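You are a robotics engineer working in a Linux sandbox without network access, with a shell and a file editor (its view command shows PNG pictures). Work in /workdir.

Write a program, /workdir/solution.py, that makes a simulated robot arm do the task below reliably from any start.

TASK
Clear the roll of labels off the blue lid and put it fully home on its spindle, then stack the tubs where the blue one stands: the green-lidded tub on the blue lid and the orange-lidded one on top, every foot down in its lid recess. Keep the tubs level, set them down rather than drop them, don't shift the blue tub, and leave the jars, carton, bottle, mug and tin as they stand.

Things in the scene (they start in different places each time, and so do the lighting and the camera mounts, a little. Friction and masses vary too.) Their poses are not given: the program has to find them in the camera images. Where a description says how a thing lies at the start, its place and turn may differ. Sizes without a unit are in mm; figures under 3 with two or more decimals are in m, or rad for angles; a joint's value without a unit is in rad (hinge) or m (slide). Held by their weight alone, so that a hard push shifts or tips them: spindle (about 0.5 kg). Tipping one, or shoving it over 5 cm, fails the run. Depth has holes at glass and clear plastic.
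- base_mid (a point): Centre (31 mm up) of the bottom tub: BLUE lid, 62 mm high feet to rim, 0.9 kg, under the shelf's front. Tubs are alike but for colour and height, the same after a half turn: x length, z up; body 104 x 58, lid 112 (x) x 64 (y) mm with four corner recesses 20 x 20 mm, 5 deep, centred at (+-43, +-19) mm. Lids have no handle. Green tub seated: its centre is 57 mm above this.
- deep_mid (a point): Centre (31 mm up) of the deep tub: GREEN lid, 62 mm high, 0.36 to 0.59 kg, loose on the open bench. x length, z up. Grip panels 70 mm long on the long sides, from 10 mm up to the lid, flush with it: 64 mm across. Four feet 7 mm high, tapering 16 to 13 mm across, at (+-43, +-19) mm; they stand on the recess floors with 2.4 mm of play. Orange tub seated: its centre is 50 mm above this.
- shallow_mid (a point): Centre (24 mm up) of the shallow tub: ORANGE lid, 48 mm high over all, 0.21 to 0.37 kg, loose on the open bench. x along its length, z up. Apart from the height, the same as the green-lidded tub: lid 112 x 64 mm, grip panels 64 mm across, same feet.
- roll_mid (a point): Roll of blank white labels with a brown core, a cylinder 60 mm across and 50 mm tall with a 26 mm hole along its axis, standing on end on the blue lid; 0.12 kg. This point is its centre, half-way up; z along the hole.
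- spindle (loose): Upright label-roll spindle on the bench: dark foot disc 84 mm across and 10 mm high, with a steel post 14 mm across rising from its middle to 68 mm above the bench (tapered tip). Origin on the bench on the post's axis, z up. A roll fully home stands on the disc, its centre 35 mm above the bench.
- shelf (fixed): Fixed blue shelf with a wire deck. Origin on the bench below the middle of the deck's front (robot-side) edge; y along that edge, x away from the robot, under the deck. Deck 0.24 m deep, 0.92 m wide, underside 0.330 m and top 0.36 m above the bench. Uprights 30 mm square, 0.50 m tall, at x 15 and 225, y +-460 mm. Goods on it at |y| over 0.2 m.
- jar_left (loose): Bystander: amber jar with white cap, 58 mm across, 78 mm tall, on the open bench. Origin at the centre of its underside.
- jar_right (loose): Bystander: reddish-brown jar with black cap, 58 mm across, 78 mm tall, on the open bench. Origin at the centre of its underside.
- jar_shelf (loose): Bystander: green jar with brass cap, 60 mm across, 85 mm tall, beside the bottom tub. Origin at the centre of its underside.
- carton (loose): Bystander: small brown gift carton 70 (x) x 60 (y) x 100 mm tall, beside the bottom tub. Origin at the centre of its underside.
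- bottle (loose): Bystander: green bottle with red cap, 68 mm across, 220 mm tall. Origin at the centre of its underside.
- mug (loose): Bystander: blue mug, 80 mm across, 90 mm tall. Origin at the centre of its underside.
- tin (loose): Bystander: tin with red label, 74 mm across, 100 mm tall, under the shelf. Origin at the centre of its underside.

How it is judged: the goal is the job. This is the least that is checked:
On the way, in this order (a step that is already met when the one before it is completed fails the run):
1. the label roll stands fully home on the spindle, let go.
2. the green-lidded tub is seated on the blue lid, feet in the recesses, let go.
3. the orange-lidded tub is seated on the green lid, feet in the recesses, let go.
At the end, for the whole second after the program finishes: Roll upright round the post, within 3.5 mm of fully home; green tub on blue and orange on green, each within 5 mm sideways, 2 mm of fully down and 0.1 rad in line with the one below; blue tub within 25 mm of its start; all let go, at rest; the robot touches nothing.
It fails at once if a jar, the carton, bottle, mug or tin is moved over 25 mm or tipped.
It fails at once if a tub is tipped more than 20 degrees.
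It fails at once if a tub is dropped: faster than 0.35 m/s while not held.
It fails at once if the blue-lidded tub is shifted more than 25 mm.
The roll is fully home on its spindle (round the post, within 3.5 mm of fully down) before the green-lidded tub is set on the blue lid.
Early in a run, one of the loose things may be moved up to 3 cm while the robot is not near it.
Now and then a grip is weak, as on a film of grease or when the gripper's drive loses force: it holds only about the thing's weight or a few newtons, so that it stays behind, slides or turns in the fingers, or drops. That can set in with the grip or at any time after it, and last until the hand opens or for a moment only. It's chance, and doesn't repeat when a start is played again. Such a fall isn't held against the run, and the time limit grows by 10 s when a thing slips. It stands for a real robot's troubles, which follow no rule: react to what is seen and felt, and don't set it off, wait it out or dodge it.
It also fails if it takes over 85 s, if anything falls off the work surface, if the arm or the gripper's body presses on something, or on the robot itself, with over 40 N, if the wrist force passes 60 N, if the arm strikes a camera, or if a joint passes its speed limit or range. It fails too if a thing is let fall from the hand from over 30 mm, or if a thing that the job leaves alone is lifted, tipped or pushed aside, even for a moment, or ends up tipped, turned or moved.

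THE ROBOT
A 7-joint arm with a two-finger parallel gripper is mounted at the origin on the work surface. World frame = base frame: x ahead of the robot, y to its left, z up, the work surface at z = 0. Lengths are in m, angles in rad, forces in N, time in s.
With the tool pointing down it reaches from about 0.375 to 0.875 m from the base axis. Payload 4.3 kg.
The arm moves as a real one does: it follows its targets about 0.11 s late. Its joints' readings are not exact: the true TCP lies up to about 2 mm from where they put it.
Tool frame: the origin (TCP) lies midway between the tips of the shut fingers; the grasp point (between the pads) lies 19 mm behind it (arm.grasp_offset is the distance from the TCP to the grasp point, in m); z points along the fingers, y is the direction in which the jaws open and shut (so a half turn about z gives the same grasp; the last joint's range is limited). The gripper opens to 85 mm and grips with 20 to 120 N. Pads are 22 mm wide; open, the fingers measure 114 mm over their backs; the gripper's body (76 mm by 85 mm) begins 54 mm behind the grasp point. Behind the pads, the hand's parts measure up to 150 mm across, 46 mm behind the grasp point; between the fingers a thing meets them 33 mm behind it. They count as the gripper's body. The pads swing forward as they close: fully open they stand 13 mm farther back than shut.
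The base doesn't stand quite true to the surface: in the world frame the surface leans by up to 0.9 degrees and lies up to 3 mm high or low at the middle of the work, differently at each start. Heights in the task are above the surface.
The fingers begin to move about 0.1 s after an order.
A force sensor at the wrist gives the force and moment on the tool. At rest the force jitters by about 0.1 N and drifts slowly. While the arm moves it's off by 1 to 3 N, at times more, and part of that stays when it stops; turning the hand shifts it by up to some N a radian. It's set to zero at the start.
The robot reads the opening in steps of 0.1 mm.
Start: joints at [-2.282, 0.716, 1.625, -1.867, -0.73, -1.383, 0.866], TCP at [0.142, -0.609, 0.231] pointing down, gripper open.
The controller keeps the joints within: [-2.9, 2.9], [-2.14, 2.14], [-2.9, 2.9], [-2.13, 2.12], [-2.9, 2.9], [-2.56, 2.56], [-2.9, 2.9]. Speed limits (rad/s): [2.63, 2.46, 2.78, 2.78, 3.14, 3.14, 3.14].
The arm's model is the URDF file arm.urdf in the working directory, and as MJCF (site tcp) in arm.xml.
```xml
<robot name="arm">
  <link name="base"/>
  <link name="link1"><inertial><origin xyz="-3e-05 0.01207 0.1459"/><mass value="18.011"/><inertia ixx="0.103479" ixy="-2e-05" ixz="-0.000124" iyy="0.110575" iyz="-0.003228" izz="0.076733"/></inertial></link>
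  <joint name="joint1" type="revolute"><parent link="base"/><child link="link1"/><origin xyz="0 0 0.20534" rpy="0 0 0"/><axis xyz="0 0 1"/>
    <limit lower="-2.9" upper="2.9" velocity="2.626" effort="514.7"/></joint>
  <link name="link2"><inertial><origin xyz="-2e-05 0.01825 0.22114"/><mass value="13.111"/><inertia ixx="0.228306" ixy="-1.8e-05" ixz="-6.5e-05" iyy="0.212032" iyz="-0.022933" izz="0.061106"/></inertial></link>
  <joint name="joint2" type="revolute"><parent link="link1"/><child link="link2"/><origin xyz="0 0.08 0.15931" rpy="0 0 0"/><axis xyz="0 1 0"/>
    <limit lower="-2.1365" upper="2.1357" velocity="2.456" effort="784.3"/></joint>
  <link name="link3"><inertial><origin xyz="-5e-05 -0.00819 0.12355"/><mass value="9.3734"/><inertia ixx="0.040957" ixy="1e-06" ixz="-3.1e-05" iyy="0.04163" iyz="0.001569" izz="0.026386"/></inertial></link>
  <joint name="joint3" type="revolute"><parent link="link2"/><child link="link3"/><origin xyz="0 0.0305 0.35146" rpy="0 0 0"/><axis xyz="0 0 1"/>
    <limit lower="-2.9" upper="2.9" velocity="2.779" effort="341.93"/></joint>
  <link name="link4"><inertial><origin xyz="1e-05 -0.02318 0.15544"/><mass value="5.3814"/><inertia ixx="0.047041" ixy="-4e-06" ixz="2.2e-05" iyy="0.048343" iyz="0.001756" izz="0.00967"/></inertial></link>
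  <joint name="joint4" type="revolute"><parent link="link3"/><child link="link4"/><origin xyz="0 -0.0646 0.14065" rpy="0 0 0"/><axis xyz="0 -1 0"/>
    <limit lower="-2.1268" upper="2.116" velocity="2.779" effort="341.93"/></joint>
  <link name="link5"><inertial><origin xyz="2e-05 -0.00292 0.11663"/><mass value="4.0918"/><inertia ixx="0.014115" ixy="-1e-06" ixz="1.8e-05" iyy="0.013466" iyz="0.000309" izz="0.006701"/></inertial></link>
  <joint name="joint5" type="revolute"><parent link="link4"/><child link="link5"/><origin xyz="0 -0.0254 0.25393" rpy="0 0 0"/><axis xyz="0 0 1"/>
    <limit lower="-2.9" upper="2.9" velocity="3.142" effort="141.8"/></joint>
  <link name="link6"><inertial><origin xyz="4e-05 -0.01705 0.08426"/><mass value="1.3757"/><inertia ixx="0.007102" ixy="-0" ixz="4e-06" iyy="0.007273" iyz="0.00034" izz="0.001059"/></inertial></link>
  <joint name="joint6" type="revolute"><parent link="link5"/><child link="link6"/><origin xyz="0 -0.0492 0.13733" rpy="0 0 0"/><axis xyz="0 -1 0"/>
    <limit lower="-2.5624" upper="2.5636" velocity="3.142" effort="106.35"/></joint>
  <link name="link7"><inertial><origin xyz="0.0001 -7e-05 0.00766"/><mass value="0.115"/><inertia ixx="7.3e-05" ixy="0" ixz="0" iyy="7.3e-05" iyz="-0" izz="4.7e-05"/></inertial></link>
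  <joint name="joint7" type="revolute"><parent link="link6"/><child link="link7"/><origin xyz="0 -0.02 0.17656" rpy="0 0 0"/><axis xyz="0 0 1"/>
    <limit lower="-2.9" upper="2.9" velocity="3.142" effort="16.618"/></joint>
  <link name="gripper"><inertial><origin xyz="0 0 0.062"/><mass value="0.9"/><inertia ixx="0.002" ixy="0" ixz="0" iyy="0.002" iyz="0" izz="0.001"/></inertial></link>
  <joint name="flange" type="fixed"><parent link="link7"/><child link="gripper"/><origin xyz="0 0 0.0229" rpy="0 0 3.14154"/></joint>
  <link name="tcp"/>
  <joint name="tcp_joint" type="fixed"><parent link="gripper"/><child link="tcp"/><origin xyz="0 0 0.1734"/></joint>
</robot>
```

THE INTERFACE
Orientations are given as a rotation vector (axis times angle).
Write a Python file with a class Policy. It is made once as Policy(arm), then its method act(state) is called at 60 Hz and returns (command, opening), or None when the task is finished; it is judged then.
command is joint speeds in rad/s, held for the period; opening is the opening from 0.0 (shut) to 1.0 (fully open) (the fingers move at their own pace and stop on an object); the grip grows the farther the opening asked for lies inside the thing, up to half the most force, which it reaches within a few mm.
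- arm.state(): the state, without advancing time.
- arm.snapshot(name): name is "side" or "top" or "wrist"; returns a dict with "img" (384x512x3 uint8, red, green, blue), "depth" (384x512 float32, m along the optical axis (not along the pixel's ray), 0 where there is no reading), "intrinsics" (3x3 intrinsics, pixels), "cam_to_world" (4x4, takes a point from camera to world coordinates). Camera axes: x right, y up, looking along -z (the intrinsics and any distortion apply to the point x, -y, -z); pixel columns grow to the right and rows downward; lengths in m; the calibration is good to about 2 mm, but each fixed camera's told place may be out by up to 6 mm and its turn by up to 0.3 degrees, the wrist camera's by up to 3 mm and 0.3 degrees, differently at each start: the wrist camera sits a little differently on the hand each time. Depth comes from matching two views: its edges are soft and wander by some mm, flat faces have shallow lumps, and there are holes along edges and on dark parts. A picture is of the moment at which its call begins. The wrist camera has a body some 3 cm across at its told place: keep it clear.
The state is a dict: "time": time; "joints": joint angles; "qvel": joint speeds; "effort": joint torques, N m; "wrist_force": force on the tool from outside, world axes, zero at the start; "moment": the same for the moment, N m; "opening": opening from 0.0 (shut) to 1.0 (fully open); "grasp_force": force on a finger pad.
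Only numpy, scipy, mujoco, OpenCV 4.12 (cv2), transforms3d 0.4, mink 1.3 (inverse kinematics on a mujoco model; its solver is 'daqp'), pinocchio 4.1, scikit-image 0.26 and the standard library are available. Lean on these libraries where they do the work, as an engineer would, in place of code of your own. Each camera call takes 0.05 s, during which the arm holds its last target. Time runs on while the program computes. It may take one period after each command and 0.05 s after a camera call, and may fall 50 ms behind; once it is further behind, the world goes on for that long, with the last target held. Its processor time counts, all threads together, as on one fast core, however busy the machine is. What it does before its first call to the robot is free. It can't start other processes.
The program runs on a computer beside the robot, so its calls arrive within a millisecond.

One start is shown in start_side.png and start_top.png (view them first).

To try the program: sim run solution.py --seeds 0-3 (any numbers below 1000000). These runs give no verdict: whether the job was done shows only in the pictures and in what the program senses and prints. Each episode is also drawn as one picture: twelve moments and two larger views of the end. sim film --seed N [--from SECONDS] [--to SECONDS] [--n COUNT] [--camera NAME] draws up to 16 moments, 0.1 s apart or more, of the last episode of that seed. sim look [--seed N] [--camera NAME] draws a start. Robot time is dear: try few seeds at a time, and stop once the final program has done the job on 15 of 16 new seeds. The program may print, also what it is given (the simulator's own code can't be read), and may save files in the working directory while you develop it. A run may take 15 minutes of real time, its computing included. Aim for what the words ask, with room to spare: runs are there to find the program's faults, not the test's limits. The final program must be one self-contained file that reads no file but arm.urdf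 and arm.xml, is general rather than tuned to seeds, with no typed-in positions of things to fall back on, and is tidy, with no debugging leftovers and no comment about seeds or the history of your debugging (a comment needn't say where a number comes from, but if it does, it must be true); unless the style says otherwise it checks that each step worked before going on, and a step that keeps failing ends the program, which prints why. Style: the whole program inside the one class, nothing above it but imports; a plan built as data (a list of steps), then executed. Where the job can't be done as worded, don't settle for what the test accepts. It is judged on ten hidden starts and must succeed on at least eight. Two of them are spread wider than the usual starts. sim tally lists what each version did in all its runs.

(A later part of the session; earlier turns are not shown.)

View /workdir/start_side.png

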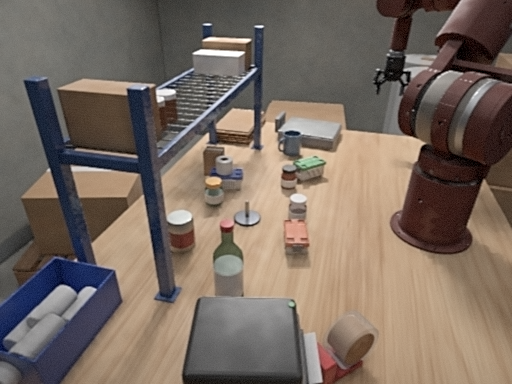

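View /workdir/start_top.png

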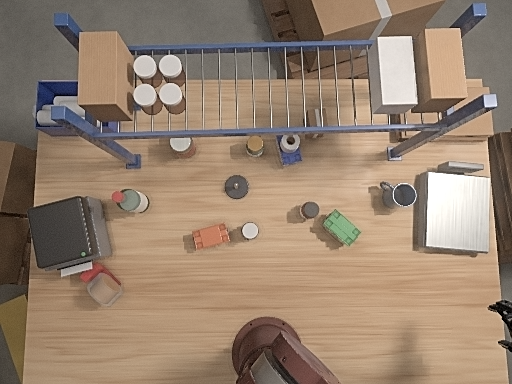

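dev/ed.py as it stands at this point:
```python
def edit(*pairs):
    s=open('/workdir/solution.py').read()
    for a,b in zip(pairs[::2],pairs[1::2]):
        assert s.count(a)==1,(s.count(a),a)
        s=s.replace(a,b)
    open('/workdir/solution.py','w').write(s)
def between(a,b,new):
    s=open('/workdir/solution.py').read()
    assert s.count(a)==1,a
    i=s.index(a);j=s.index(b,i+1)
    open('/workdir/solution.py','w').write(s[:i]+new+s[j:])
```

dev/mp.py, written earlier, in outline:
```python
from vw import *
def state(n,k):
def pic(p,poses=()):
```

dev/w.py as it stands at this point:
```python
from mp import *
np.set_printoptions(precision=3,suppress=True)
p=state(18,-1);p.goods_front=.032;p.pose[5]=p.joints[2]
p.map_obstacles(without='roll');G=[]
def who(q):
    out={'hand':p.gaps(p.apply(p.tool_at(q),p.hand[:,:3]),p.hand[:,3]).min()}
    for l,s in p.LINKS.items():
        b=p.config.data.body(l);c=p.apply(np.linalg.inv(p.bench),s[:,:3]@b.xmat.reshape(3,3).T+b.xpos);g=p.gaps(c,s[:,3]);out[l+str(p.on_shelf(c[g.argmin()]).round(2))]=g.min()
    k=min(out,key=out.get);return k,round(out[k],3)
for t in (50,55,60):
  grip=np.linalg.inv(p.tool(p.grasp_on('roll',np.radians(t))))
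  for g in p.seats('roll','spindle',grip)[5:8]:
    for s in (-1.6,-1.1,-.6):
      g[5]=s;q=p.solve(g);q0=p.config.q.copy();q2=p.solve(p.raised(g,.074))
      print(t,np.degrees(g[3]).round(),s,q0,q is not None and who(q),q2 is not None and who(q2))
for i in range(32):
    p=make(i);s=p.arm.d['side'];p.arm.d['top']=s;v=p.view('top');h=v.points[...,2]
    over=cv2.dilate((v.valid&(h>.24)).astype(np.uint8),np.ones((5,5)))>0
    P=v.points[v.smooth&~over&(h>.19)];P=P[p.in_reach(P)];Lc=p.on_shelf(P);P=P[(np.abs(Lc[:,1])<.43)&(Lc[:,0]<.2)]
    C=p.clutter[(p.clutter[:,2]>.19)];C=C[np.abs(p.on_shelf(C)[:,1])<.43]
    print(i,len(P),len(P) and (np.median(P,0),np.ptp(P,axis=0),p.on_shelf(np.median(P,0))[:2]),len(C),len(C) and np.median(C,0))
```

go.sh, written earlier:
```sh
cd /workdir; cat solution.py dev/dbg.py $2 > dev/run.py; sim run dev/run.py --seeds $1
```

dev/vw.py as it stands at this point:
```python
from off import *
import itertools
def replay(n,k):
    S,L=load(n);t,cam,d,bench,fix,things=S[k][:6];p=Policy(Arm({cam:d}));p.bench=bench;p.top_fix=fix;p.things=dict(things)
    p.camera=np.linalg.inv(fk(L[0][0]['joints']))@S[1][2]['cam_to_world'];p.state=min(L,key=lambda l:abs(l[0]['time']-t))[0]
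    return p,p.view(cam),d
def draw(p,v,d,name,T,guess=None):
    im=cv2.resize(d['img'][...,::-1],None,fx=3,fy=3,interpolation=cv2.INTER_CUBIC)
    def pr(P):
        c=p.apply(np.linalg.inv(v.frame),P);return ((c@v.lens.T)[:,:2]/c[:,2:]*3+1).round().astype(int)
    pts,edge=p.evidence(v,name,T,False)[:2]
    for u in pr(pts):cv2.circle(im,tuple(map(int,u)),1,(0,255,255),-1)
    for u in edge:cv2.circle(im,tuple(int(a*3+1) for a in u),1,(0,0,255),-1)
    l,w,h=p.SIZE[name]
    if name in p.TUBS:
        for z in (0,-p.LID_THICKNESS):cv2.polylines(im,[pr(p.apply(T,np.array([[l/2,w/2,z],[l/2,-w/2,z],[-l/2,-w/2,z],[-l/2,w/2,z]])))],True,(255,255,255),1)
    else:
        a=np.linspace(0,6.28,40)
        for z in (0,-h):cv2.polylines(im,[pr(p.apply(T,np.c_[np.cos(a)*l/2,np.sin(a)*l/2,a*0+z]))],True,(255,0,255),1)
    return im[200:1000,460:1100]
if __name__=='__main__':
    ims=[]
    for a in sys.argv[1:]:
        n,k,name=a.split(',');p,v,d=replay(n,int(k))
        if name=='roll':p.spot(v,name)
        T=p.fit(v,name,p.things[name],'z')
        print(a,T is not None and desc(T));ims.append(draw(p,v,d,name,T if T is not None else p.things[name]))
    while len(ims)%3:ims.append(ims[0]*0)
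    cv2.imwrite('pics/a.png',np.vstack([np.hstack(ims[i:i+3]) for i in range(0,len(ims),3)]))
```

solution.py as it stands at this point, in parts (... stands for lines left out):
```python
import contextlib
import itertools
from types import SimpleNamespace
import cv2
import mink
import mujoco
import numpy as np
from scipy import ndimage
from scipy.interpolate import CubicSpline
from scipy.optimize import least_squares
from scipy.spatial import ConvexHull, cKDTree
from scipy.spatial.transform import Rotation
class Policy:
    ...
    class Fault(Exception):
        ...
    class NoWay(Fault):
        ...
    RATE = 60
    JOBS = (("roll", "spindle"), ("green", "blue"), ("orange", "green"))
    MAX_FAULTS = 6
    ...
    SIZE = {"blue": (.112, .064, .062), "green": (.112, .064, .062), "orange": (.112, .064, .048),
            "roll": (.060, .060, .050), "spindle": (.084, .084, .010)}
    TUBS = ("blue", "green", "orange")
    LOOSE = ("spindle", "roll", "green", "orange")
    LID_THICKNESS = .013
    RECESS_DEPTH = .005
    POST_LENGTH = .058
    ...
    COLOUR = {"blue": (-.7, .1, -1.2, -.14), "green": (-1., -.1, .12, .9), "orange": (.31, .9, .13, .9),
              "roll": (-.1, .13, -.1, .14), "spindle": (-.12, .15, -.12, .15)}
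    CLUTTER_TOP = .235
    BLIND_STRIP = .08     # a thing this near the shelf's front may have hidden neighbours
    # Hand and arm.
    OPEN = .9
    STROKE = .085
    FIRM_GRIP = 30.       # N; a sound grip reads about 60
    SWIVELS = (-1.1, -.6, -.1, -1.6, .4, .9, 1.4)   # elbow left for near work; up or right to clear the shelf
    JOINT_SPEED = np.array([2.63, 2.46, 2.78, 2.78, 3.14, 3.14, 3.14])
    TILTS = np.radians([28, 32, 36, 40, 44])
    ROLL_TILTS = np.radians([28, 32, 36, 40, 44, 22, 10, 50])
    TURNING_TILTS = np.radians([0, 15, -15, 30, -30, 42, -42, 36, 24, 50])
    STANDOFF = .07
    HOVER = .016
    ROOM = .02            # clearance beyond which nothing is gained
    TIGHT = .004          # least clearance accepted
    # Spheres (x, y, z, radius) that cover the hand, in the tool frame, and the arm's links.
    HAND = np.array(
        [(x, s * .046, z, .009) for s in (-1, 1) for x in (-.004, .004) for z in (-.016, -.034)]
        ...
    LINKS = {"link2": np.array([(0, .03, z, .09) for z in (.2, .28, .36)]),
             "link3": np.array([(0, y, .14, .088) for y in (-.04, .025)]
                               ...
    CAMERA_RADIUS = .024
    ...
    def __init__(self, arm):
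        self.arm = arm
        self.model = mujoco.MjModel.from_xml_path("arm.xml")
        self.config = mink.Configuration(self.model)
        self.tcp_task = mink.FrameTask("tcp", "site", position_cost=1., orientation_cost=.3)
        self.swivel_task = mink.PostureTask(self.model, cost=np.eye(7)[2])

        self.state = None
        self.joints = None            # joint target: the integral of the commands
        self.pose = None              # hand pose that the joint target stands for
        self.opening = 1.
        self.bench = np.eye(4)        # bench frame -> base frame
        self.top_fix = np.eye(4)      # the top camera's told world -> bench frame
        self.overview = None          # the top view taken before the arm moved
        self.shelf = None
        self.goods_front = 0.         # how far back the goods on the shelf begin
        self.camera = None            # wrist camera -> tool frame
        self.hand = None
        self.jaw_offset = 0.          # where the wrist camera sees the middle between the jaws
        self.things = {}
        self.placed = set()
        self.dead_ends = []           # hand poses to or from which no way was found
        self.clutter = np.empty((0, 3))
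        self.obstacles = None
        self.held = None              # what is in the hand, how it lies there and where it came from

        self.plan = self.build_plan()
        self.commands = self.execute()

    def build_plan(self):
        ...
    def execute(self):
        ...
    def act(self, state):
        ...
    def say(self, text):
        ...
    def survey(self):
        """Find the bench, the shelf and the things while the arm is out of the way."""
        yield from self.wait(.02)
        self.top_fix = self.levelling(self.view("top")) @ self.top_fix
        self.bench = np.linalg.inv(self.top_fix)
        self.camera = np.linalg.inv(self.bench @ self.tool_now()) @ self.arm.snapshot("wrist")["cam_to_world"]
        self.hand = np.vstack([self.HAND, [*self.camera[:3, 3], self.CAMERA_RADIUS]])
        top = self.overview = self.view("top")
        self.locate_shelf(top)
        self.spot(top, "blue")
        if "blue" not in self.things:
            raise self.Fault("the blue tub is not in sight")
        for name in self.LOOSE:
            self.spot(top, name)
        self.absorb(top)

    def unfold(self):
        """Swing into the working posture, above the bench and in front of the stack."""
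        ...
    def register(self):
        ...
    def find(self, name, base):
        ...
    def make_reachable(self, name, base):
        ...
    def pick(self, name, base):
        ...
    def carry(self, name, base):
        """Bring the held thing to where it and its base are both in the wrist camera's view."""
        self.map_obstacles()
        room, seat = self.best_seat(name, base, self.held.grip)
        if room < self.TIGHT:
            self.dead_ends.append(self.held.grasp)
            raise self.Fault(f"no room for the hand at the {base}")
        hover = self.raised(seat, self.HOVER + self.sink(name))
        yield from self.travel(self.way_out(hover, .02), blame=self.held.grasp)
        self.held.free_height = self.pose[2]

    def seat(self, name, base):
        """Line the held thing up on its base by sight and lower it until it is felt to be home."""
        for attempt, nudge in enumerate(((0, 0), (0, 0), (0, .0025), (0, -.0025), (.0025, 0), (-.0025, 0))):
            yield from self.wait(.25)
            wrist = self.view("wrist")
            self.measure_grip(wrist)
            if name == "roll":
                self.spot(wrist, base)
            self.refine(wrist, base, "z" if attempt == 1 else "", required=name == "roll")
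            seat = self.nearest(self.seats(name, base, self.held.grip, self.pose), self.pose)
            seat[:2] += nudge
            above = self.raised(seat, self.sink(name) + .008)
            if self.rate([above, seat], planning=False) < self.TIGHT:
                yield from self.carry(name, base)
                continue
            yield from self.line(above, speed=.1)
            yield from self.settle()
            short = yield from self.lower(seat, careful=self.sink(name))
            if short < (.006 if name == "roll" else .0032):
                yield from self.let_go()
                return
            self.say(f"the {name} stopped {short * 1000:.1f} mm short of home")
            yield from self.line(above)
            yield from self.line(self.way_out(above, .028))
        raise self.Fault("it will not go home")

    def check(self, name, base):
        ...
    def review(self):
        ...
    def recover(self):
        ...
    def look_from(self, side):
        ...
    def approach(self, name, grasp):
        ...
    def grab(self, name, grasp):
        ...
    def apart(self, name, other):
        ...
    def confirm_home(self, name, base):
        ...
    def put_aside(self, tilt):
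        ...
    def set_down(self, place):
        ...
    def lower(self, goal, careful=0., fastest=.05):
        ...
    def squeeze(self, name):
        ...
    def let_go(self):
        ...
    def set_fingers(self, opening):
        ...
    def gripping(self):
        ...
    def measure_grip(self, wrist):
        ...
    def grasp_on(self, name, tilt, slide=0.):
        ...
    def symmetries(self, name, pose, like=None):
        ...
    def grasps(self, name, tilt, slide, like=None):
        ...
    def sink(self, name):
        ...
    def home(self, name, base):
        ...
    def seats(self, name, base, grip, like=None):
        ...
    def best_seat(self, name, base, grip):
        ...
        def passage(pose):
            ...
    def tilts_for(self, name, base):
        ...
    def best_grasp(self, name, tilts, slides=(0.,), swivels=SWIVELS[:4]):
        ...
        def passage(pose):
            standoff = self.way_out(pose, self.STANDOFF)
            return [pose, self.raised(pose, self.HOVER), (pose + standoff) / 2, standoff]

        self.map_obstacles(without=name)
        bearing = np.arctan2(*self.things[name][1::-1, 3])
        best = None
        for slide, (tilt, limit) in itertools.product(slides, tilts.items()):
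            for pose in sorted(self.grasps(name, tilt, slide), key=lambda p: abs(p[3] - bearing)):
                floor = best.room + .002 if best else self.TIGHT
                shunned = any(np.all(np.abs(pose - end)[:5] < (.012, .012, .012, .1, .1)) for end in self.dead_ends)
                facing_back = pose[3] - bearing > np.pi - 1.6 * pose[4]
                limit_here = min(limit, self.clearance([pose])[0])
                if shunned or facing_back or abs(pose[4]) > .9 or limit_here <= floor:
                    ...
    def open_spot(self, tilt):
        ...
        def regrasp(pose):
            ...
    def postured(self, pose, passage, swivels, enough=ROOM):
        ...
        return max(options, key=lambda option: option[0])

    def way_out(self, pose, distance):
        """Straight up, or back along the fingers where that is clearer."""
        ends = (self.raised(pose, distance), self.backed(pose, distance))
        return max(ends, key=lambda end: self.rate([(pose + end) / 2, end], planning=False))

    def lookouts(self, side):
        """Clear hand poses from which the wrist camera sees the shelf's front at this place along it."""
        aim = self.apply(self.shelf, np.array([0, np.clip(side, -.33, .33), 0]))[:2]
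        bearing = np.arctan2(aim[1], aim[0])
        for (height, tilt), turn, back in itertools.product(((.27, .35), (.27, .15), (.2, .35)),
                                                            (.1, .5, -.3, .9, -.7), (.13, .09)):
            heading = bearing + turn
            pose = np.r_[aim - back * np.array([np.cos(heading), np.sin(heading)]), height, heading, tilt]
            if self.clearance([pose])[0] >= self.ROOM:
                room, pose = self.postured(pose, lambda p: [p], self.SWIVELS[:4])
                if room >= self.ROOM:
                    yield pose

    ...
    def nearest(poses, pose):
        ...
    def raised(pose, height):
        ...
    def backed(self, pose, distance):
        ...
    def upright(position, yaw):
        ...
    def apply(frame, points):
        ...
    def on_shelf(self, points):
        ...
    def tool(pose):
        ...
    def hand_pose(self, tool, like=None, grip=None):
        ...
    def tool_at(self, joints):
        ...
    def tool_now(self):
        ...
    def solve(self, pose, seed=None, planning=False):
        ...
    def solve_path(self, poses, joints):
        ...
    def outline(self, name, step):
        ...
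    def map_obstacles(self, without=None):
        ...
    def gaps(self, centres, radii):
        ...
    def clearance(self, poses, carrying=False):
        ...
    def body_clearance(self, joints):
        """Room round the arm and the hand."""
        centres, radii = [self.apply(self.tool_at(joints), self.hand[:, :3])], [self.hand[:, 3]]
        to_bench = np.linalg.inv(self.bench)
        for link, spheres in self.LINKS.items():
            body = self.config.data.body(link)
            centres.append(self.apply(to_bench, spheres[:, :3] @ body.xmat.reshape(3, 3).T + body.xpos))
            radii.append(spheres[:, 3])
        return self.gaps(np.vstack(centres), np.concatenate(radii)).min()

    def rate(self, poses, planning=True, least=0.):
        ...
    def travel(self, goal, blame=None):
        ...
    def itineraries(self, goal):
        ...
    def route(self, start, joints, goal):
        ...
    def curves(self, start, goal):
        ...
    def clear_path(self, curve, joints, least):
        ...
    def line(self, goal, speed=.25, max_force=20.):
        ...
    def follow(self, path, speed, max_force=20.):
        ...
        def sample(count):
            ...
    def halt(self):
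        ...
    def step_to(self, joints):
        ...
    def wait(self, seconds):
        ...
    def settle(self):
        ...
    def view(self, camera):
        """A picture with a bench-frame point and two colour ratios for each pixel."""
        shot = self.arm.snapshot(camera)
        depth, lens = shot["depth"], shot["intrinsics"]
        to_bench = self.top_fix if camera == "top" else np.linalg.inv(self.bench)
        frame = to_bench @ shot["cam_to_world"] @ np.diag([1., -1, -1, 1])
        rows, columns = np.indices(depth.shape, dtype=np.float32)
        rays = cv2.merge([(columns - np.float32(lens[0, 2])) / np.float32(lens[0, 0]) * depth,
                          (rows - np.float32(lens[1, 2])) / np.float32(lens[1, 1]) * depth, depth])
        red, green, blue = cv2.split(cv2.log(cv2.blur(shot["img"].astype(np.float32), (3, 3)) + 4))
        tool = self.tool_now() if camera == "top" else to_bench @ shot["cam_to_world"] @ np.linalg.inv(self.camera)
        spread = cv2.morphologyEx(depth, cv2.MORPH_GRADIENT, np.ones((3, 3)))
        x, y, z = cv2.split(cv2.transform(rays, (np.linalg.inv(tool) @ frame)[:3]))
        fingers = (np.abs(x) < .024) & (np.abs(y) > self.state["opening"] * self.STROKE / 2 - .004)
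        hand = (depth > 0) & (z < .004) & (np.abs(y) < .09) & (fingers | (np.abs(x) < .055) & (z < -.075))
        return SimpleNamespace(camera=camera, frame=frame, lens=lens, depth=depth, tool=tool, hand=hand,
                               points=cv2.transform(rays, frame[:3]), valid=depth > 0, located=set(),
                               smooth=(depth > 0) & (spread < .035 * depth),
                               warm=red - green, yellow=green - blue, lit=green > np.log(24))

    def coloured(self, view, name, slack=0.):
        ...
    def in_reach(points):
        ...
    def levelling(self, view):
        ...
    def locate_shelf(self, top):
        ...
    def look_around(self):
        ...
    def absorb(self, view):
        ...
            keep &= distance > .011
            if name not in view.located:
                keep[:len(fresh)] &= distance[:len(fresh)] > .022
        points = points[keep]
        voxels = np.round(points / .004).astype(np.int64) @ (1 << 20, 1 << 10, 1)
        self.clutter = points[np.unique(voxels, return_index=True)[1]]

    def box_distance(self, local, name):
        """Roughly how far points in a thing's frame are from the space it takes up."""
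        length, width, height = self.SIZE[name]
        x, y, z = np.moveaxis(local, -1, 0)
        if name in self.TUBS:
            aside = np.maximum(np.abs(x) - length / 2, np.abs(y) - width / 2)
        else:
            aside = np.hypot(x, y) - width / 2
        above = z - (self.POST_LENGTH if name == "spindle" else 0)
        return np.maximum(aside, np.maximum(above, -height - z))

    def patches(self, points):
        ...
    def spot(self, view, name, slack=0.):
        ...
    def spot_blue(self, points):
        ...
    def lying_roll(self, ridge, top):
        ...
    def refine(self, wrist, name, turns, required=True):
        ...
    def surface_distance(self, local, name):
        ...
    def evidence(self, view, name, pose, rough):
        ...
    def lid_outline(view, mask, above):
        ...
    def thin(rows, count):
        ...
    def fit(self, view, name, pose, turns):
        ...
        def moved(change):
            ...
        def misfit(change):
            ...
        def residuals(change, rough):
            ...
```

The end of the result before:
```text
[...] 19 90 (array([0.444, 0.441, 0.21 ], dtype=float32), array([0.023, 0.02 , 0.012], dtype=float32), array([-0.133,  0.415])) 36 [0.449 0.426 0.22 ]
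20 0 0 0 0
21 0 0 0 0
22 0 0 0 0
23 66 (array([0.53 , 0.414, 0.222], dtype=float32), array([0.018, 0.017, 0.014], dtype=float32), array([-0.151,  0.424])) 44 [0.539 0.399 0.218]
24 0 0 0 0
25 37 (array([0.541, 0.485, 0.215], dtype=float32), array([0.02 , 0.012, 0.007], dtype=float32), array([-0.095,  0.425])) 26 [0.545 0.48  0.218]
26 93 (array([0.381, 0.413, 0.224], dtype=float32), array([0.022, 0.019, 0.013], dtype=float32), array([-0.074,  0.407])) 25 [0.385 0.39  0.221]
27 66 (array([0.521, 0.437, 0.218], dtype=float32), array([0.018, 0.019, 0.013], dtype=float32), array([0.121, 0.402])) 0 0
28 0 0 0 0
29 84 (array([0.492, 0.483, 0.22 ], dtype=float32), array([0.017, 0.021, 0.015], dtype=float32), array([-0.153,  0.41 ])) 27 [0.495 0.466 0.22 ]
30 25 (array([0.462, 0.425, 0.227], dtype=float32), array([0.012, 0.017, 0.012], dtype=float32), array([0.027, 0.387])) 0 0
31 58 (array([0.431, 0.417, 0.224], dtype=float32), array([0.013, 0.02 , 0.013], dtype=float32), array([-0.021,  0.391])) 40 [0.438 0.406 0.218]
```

```bash
cd /workdir/dev; python - <<'E'
from ed import *
edit('[28, 32, 36, 40, 44, 22, 10, 50]','[28, 32, 36, 40, 44, 22, 10, 50, 55]',
'abs(pose[4]) > .9 or','abs(pose[4]) > 1. or',
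'''        return self.gaps(np.vstack(centres), np.concatenate(radii)).min()
''','''        centres, radii = np.vstack(centres), np.concatenate(radii)
        return min(self.gaps(centres, radii).min(), (centres[:, 2] - radii).min())
''',
'"""Room round the arm and the hand."""','"""Room round the arm and the hand, and above the bench."""',
'''to_bench = self.top_fix if camera == "top" else np.linalg.inv(self.bench)''','''to_bench = np.linalg.inv(self.bench) if camera == "wrist" else self.top_fix''',
'''tool = self.tool_now() if camera == "top" else to_bench @ shot["cam_to_world"] @ np.linalg.inv(self.camera)''',
'''tool = to_bench @ shot["cam_to_world"] @ np.linalg.inv(self.camera) if camera == "wrist" else self.tool_now()''',
'''        self.absorb(top)

''','''        self.absorb(top)
        self.add_hidden_cap(self.view("side"))

''',
'''    def box_distance(self, local, name):''','''    def add_hidden_cap(self, side):
        """Add the bottle's cap to the clutter if it is under the shelf, where only the side camera sees it."""
        points = side.points[side.smooth & (np.abs(side.points[..., 2] - .212) < .018)]
        points = points[np.all(np.abs(self.on_shelf(points)[:, :2] - (.095, 0)) < (.105, .435), axis=1)]
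        away = (points - side.frame[:3, 3]) * (1, 1, 0)
        axis = points + .015 * away / np.linalg.norm(away, axis=1, keepdims=True)
        self.clutter = np.vstack([self.clutter, axis])

    def box_distance(self, local, name):''')
E
cat > w.py <<'E'
from mp import *
for i in range(32):
    p=make(i);n=len(p.clutter);p.add_hidden_cap(p.view('side'));P=p.clutter[n:]
    if len(P):print(i,len(P),np.median(P,0),np.ptp(P,axis=0),p.on_shelf(np.median(P,0)))
E
python w.py; export OMP_NUM_THREADS=1 OPENBLAS_NUM_THREADS=1; python fake.py 2000 2020| cut -c1-300; cd ..;  bash dev/go.sh 226 2>&1 | cut -c1-170
```

```text
5 1 [ 0.6477 -0.4461  0.2191] [0. 0. 0.] [ 0.0162 -0.4478  0.2191]
8 2 [ 0.6577 -0.4227  0.2143] [0.0048 0.0015 0.0115] [ 0.0095 -0.4479  0.2143]
9 12 [ 0.6751 -0.4529  0.2108] [0.0053 0.0077 0.0341] [ 0.0114 -0.4457  0.2108]
10 10 [ 0.6492 -0.4625  0.2162] [0.0086 0.0063 0.0244] [ 0.0189 -0.4471  0.2162]
13 47 [0.5978 0.3412 0.2108] [0.0168 0.0201 0.0133] [0.0828 0.3244 0.2108]
14 3 [ 0.4241 -0.4613  0.2148] [0.0008 0.0023 0.0166] [ 0.0095 -0.4477  0.2148]
17 88 [0.5052 0.4367 0.219 ] [0.0185 0.024  0.0153] [0.0919 0.406  0.219 ]
26 2 [ 0.6204 -0.4134  0.1968] [0.0002 0.0014 0.0046] [ 0.0155 -0.4492  0.1968]
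27 66 [0.5259 0.4231 0.2177] [0.0184 0.0187 0.0132] [0.1215 0.3865 0.2177]
30 26 [0.4651 0.4101 0.2274] [0.0116 0.0173 0.0122] [0.0255 0.3716 0.2274]
2003 52s cpu 8.9 room 0.0092 ['13.5 moving the green to an open spot first', '32.7 moving the orange to an open spot first', '51.9 done'] 51.9 done {'blue': ([0.03, 0.07], 13), 'spindle': ([-0.17, -0.29], 155), 'roll': ([0.01, 0.06], 106), 'orange': ([-0.1, 0.01], 128), 'green': ([0.13, 0.32], 30)}
2004 17s cpu 2.6 room 0.0205 ['13.8 make_reachable green: no grasp is both clear and within reach', '14.3 make_reachable green: no grasp is both clear and within reach', '14.8 make_reachable green: no grasp is both clear and within reach'] 16.8 giving up: 'make_reachable green' keeps failing (no gra
2006 33s cpu 7.2 room 0.0122 ['2.1 moving the roll to an open spot first', '29.7 make_reachable orange: no grasp is both clear and within reach', '30.2 make_reachable orange: no grasp is both clear and within reach'] 32.7 giving up: 'make_reachable orange' keeps failing (no grasp is both clear and w
2007 54s cpu 6.8 room 0.0089 ['21.5 moving the orange to an open spot first', '33.6 carry orange: no clear way there', '36.9 moving the orange to an open spot first'] 53.9 done {'blue': ([0.03, 0.08], -7), 'spindle': ([-0.13, -0.23], 178), 'roll': ([0.01, 0.09], 83), 'green': ([-0.16, 0.27], 72), 'o
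2013 58s cpu 9.3 room 0.0144 ['3.3 moving the roll to an open spot first', '20.7 moving the green to an open spot first', '38.5 moving the orange to an open spot first'] 57.5 done {'blue': ([0.03, -0.05], -13), 'roll': ([0.02, -0.05], 71), 'green': ([-0.16, 0.3], 122), 'orange': ([-0.08, 0.02], 65),
done 18 of 20 turns 26 time [43.2333 57.5167] cpu [4.1558 8.0858 9.2893] room [0.0053 0.0092 0.015 ]
seed 226: ran (101.32 s, 19.98 s of it while the program computed)
  peaks (forces smoothed over 0.04 s; joint_speed as a share of its limit): {'wrist_N': 16.05, 'joint_speed': 0.71}
  printed:
    log 19
      3.8 s     grasp roll [ 0.61  -0.033  0.088] [ 45.  55. -34.] slide 0.0 room 0.0121
      3.8 s     grasp roll [ 0.61  -0.033  0.088] [ 45.  55. -34.] slide 0.0 room 0.0121
      7.2 s     fit#10 roll [599.3 -38.4 110.7] yaw 13.7 up [ 0.008 -0.002] moved [-4.1 -2.2  0.1]
      7.2 s     fit#10 blue [589.3 -41.9  61. ] yaw 3.6 up [0. 0.] moved [-2.3 -9.  -2.5]
      9.7 s     fit#11 roll [600.3 -38.  126.3] yaw 45.2 up [-0.003  0.007] moved [-0.9  1.2 -0.6]
     10.3 s     WEAK 15
     13.3 s     fit#12 roll [603.3 257.8 157.9] yaw 0.5 up [ 0.01  -0.003] moved [ 1.4 -0.2 -0.9]
     13.3 s     fit#12 spindle FAILED [616.3 254.9  11.4] yaw 91.7 up [0. 0.]
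     13.3 s  seat roll: the spindle is not where it was thought to be
     13.4 s     WEAK 15
     17.9 s     WEAK 15
     20.9 s     WEAK 15
     21.4 s     fit#14 roll [ 388.8 -172.2   74.6] yaw 51.4 up [-0.002  0.003] moved [-0.2  0.   0.1]
     23.9 s     WEAK 16
     24.1 s     lower short -4.2 err [ 0.2 -0.2 -4.4] F [0.5 1.  0.1]
     28.6 s     grasp roll [ 0.4   -0.168  0.025] [ 45.  55. -34.] slide 0.0 room 0.0140
     28.6 s     grasp roll [ 0.4   -0.168  0.025] [ 45.  55. -34.] slide 0.0 room 0.0140
     32.2 s     fit#21 roll [ 388.7 -173.5   48.8] yaw 73.1 up [ 0.004 -0.001] moved [-2.3  0.5 -0.4]
     34.6 s     fit#22 roll [ 390.2 -173.2   65.8] yaw 45.0 up [-0.003  0.004] moved [1.1 0.4 0.1]
     34.6 s  carry roll: no clear way there
     37.1 s     fit#23 roll [ 390.2 -172.5   62.5] yaw 45.0 up [0.025 0.026] moved [0.7 0.4 0. ]
     38.7 s     lower short 2.8 err [0.  0.8 2.8] F [0.7 1.7 0.2]
     41.8 s     grasp roll [ 0.398 -0.166  0.026] [ 60.  55. -34.] slide 0.0 room 0.0139
     41.8 s     grasp roll [ 0.398 -0.166  0.026] [ 60.  55. -34.] slide 0.0 room 0.0139
     45.2 s     fit#28 roll [ 387.5 -173.7   48.9] yaw 90.5 up [ 0.013 -0.008] moved [-3.8  0.9 -0.9]
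     47.7 s     fit#29 roll [ 388.4 -174.2   65. ] yaw 59.9 up [-0.002  0.006] moved [1.1 0.8 0.8]
     53.4 s     fit#30 roll [602.1 256.7 158.5] yaw 0.1 up [-0.008 -0.003] moved [ 0.   0.  -0.3]
     53.4 s     fit#30 spindle FAILED [612.5 254.7  11.4] yaw 87.9 up [0. 0.]
     53.4 s  seat roll: the spindle is not where it was thought to be
     60.2 s     fit#32 roll [ 527.6 -280.1   67.8] yaw 47.3 up [ 0.012 -0.001] moved [-0.1  0.   0.1]
     62.7 s     lower short -1.6 err [ 0.4  0.  -1.7] F [-0.5  3.4  7.5]
     66.9 s     grasp roll [ 0.54  -0.281  0.028] [  0.  55. -34.] slide 0.0 room 0.0137
     66.9 s     grasp roll [ 0.54  -0.281  0.028] [  0.  55. -34.] slide 0.0 room 0.0137
     70.1 s     fit#39 roll [ 531.2 -283.5   48.5] yaw 117.3 up [ 0.001 -0.007] moved [ 1.9 -4.3 -3.3]
     72.8 s     fit#40 roll [ 530.2 -283.2   61.2] yaw 0.0 up [0.015 0.002] moved [-0.3 -0.1 -0.8]
     72.8 s  carry roll: no clear way there
     73.7 s     fit#41 roll [ 529.2 -282.5   58.8] yaw 0.0 up [ 0.014 -0.001] moved [0.1 0.  0.3]
     75.6 s     lower short -0.4 err [ 0.7 -0.1 -0.4] F [0.9 1.4 3.3]
     78.4 s     grasp roll [ 0.542 -0.28   0.026] [ 15.  55. -34.] slide 0.0 room 0.0139
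     78.4 s     grasp roll [ 0.542 -0.28   0.026] [ 15.  55. -34.] slide 0.0 room 0.0139
     81.5 s     fit#46 roll [ 530.2 -282.5   48.4] yaw 135.7 up [ 0.007 -0.009] moved [-0.7 -1.1 -1.4]
     84.0 s     fit#47 roll [ 530.1 -284.1   63.2] yaw 14.9 up [0.013 0.007] moved [ 0.1 -0.6 -0.5]
     84.0 s  carry roll: no clear way there
     84.9 s     fit#48 roll [ 529.5 -282.1   60.6] yaw 15.0 up [0.012 0.002] moved [-0.   0.2  0.2]
     86.9 s     lower short -1.1 err [ 0.4 -0.2 -1.1] F [0.7 0.9 2. ]
     89.8 s     grasp roll [ 0.54  -0.274  0.027] [ 45.  55. -34.] slide 0.0 room 0.0104
     89.8 s     grasp roll [ 0.533 -0.282  0.023] [45. -0. 52.] slide 0 room 0.0160
     89.8 s  moving the roll to an open spot first
     93.1 s     fit#53 roll [ 530.7 -283.1   47.4] yaw 21.5 up [ 0.001 -0.004] moved [ 0.3  0.3 -0.5]
     95.6 s     fit#54 roll [ 531.  -285.    65.8] yaw 44.7 up [-0.001  0.005] moved [-1.3  0.3  1.4]
     95.6 s  make_reachable roll: no open spot to set it down
     97.0 s     fit#55 roll [ 531.3 -283.9   63.8] yaw 45.0 up [-0.002  0.   ] moved [ 0.3 -0.2 -0. ]
     99.2 s     lower short -0.3 err [ 0.7 -0.2 -0.4] F [ 0.3  3.5 16.1]
    100.0 s  giving up: 'make_reachable roll' keeps failing (no open spot to set it down)
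seed 226 drawn, picture: /workdir/pics/film_62_226.png
1 run
```

```bash
cd /workdir/dev; cat > w.py <<'E'
from mp import *
S,L=load(19);print([(k,round(s[0],1),s[1]) for k,s in enumerate(S)][:16])
ims=[]
for k in (10,12):
    p,v,d=replay(19,k);ims.append(cv2.resize(np.vstack([d['img'][...,::-1],zcol(v.points[...,2],v.valid,-.01,.12 if k==10 else .03)]),None,fx=1.5,fy=1.5))
cv2.imwrite('pics/a.png',np.hstack(ims))
E
sed -i "s/@S\[1\]\[2\]\['cam_to_world'\]/@S[1][2]['cam_to_world']/" vw.py; python w.py
```

View /workdir/pics/a.png

```text
[(0, 0.0, 'top'), (1, 0.0, 'wrist'), (2, 0.0, 'top'), (3, 0.0, 'side'), (4, 2.6, 'wrist'), (5, 2.6, 'wrist'), (6, 2.6, 'top'), (7, 2.6, 'wrist'), (8, 3.8, 'top'), (9, 3.8, 'wrist'), (10, 7.2, 'wrist'), (11, 9.7, 'wrist'), (12, 13.3, 'wrist'), (13, 21.2, 'wrist'), (14, 21.4, 'wrist'), (15, 24.9, 'top')]
```

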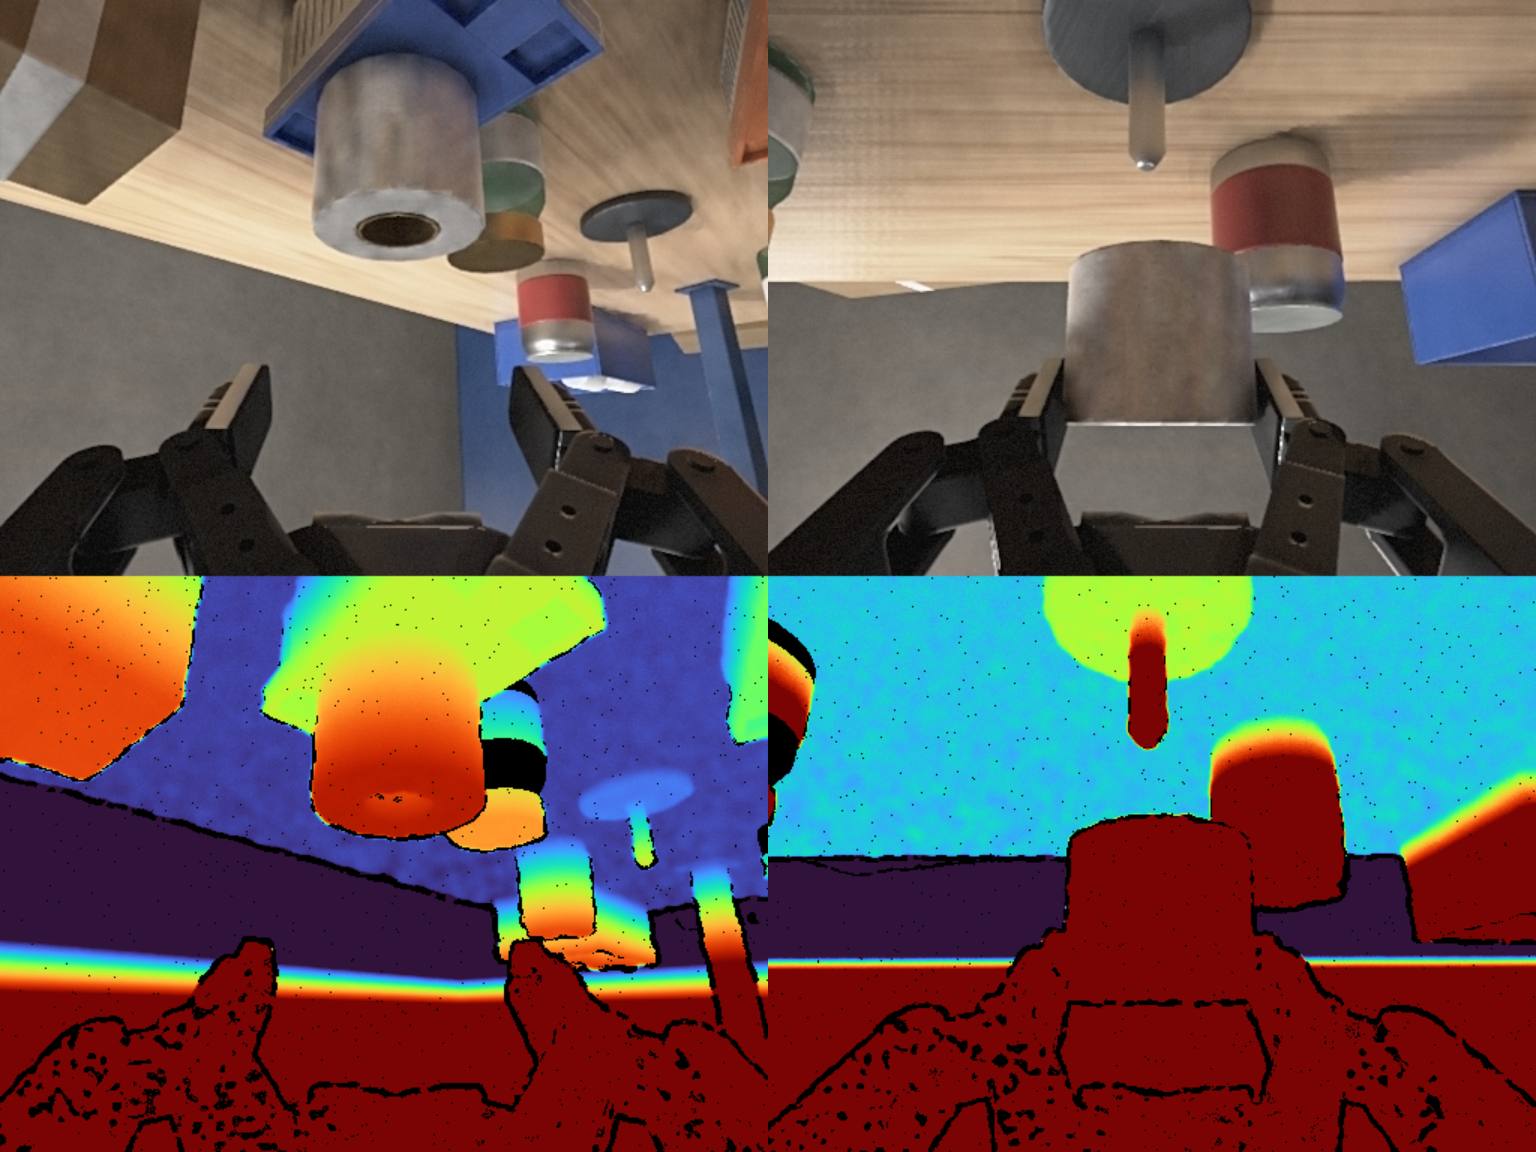

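```bash
cd /workdir/dev; python - <<'E'
from ed import *
edit('yield from self.travel(self.way_out(hover, .02), blame=self.held.grasp)','yield from self.travel(self.vantage(self.way_out(hover, .02), base), blame=self.held.grasp)',
'''            yield from self.line(self.way_out(above, .028))''','''            yield from self.line(self.vantage(self.way_out(above, .028), base))''',
'''    def lookouts(self, side):''','''    def vantage(self, pose, name):
        """The pose drawn back level, as far as there is room, until a thing's near edge is in the picture."""
        outline = self.apply(self.things[name], self.outline(name, .02)[::2])
        for _ in range(6):
            _, up, behind = self.apply(np.linalg.inv(self.tool(pose) @ self.camera), outline).T
            farther = pose - .01 * np.array([np.cos(pose[3]), np.sin(pose[3]), 0, 0, 0, 0])
            if np.all(up < -behind * self.field) or self.rate([farther], planning=False) < self.ROOM / 2:
                break
            pose = farther
        return pose

    def lookouts(self, side):''',
'''        self.camera = np.linalg.inv(self.bench @ self.tool_now()) @ self.arm.snapshot("wrist")["cam_to_world"]
''','''        shot = self.arm.snapshot("wrist")
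        self.camera = np.linalg.inv(self.bench @ self.tool_now()) @ shot["cam_to_world"]
        self.field = .9 * shot["intrinsics"][1, 2] / shot["intrinsics"][1, 1]
''',
'''        self.hand = None
''','''        self.field = None             # tangent of the wrist camera's usable half view, up and down
        self.hand = None
''')
E
cat > w.py <<'E'
from mp import *
for n,ks in ((17,(4,7,15)),(18,(4,)),(19,(5,10)),(10,(4,)),(11,(4,)),(12,(4,))):
  for k in ks:
    p,v,d=replay(n,k);S,L=load(n);T0=S[-1][5]['blue'];out=[]
    for a in (-35,-25,-15,0,15,25,35):
        T=T0@p.upright((-.056,0,0),0)@p.upright((0,0,0),np.radians(a))@p.upright((.056,0,0),0)
        R=p.fit(v,'blue',T,'z');out.append(None if R is None else (round(np.degrees(np.arctan2(*(np.linalg.inv(T0)@R)[1::-1,0]))),round(1e3*np.linalg.norm((R-T0)[:3,3]))))
    print(n,k,S[k][1],out)
p=make(0)
for t in (28,36,44,55):
  for n,b in (('roll','spindle'),('green','blue')):
    p.pose=np.zeros(6);p.map_obstacles(without=n);p.rate=lambda *a,**k:.02
    s=p.seats(n,b,np.linalg.inv(p.tool(p.grasp_on(n,np.radians(t)))))[0];h=p.raised(s,p.HOVER+p.sink(n)+.02);print(t,n,np.linalg.norm(p.vantage(h,b)-h).round(3))
E
python w.py
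```

```text
17 4 wrist [(0, 1), (0, 1), (0, 1), (0, 1), (0, 1), (0, 1), (0, 1)]
17 7 wrist [(0, 1), (0, 1), (0, 1), (0, 1), (0, 1), (0, 1), (0, 1)]
17 15 wrist [(0, 0), (0, 0), (0, 0), (0, 0), (0, 0), (0, 0), (0, 0)]
18 4 wrist [(-11, 8), (-11, 8), (-11, 8), (-11, 8), (-11, 8), (-11, 8), (-11, 8)]
19 5 wrist [(2, 5), (2, 5), (2, 5), (2, 5), (2, 5), (2, 5), (2, 5)]
19 10 wrist [(0, 0), (0, 0), (0, 0), (0, 0), (0, 0), (3, 2), (1, 0)]
10 4 wrist [(0, 1), (0, 1), (0, 1), (0, 1), (0, 1), (0, 1), (0, 1)]
11 4 wrist [(1, 1), (1, 1), (1, 1), (1, 1), (1, 1), (1, 1), (1, 1)]
12 4 wrist [(-1, 1), (-1, 1), (-1, 1), (-1, 1), (-1, 1), (-1, 1), (-1, 1)]
28 roll 0.0
28 green 0.0
36 roll 0.0
36 green 0.0
44 roll 0.01
44 green 0.0
55 roll 0.03
55 green 0.02
```

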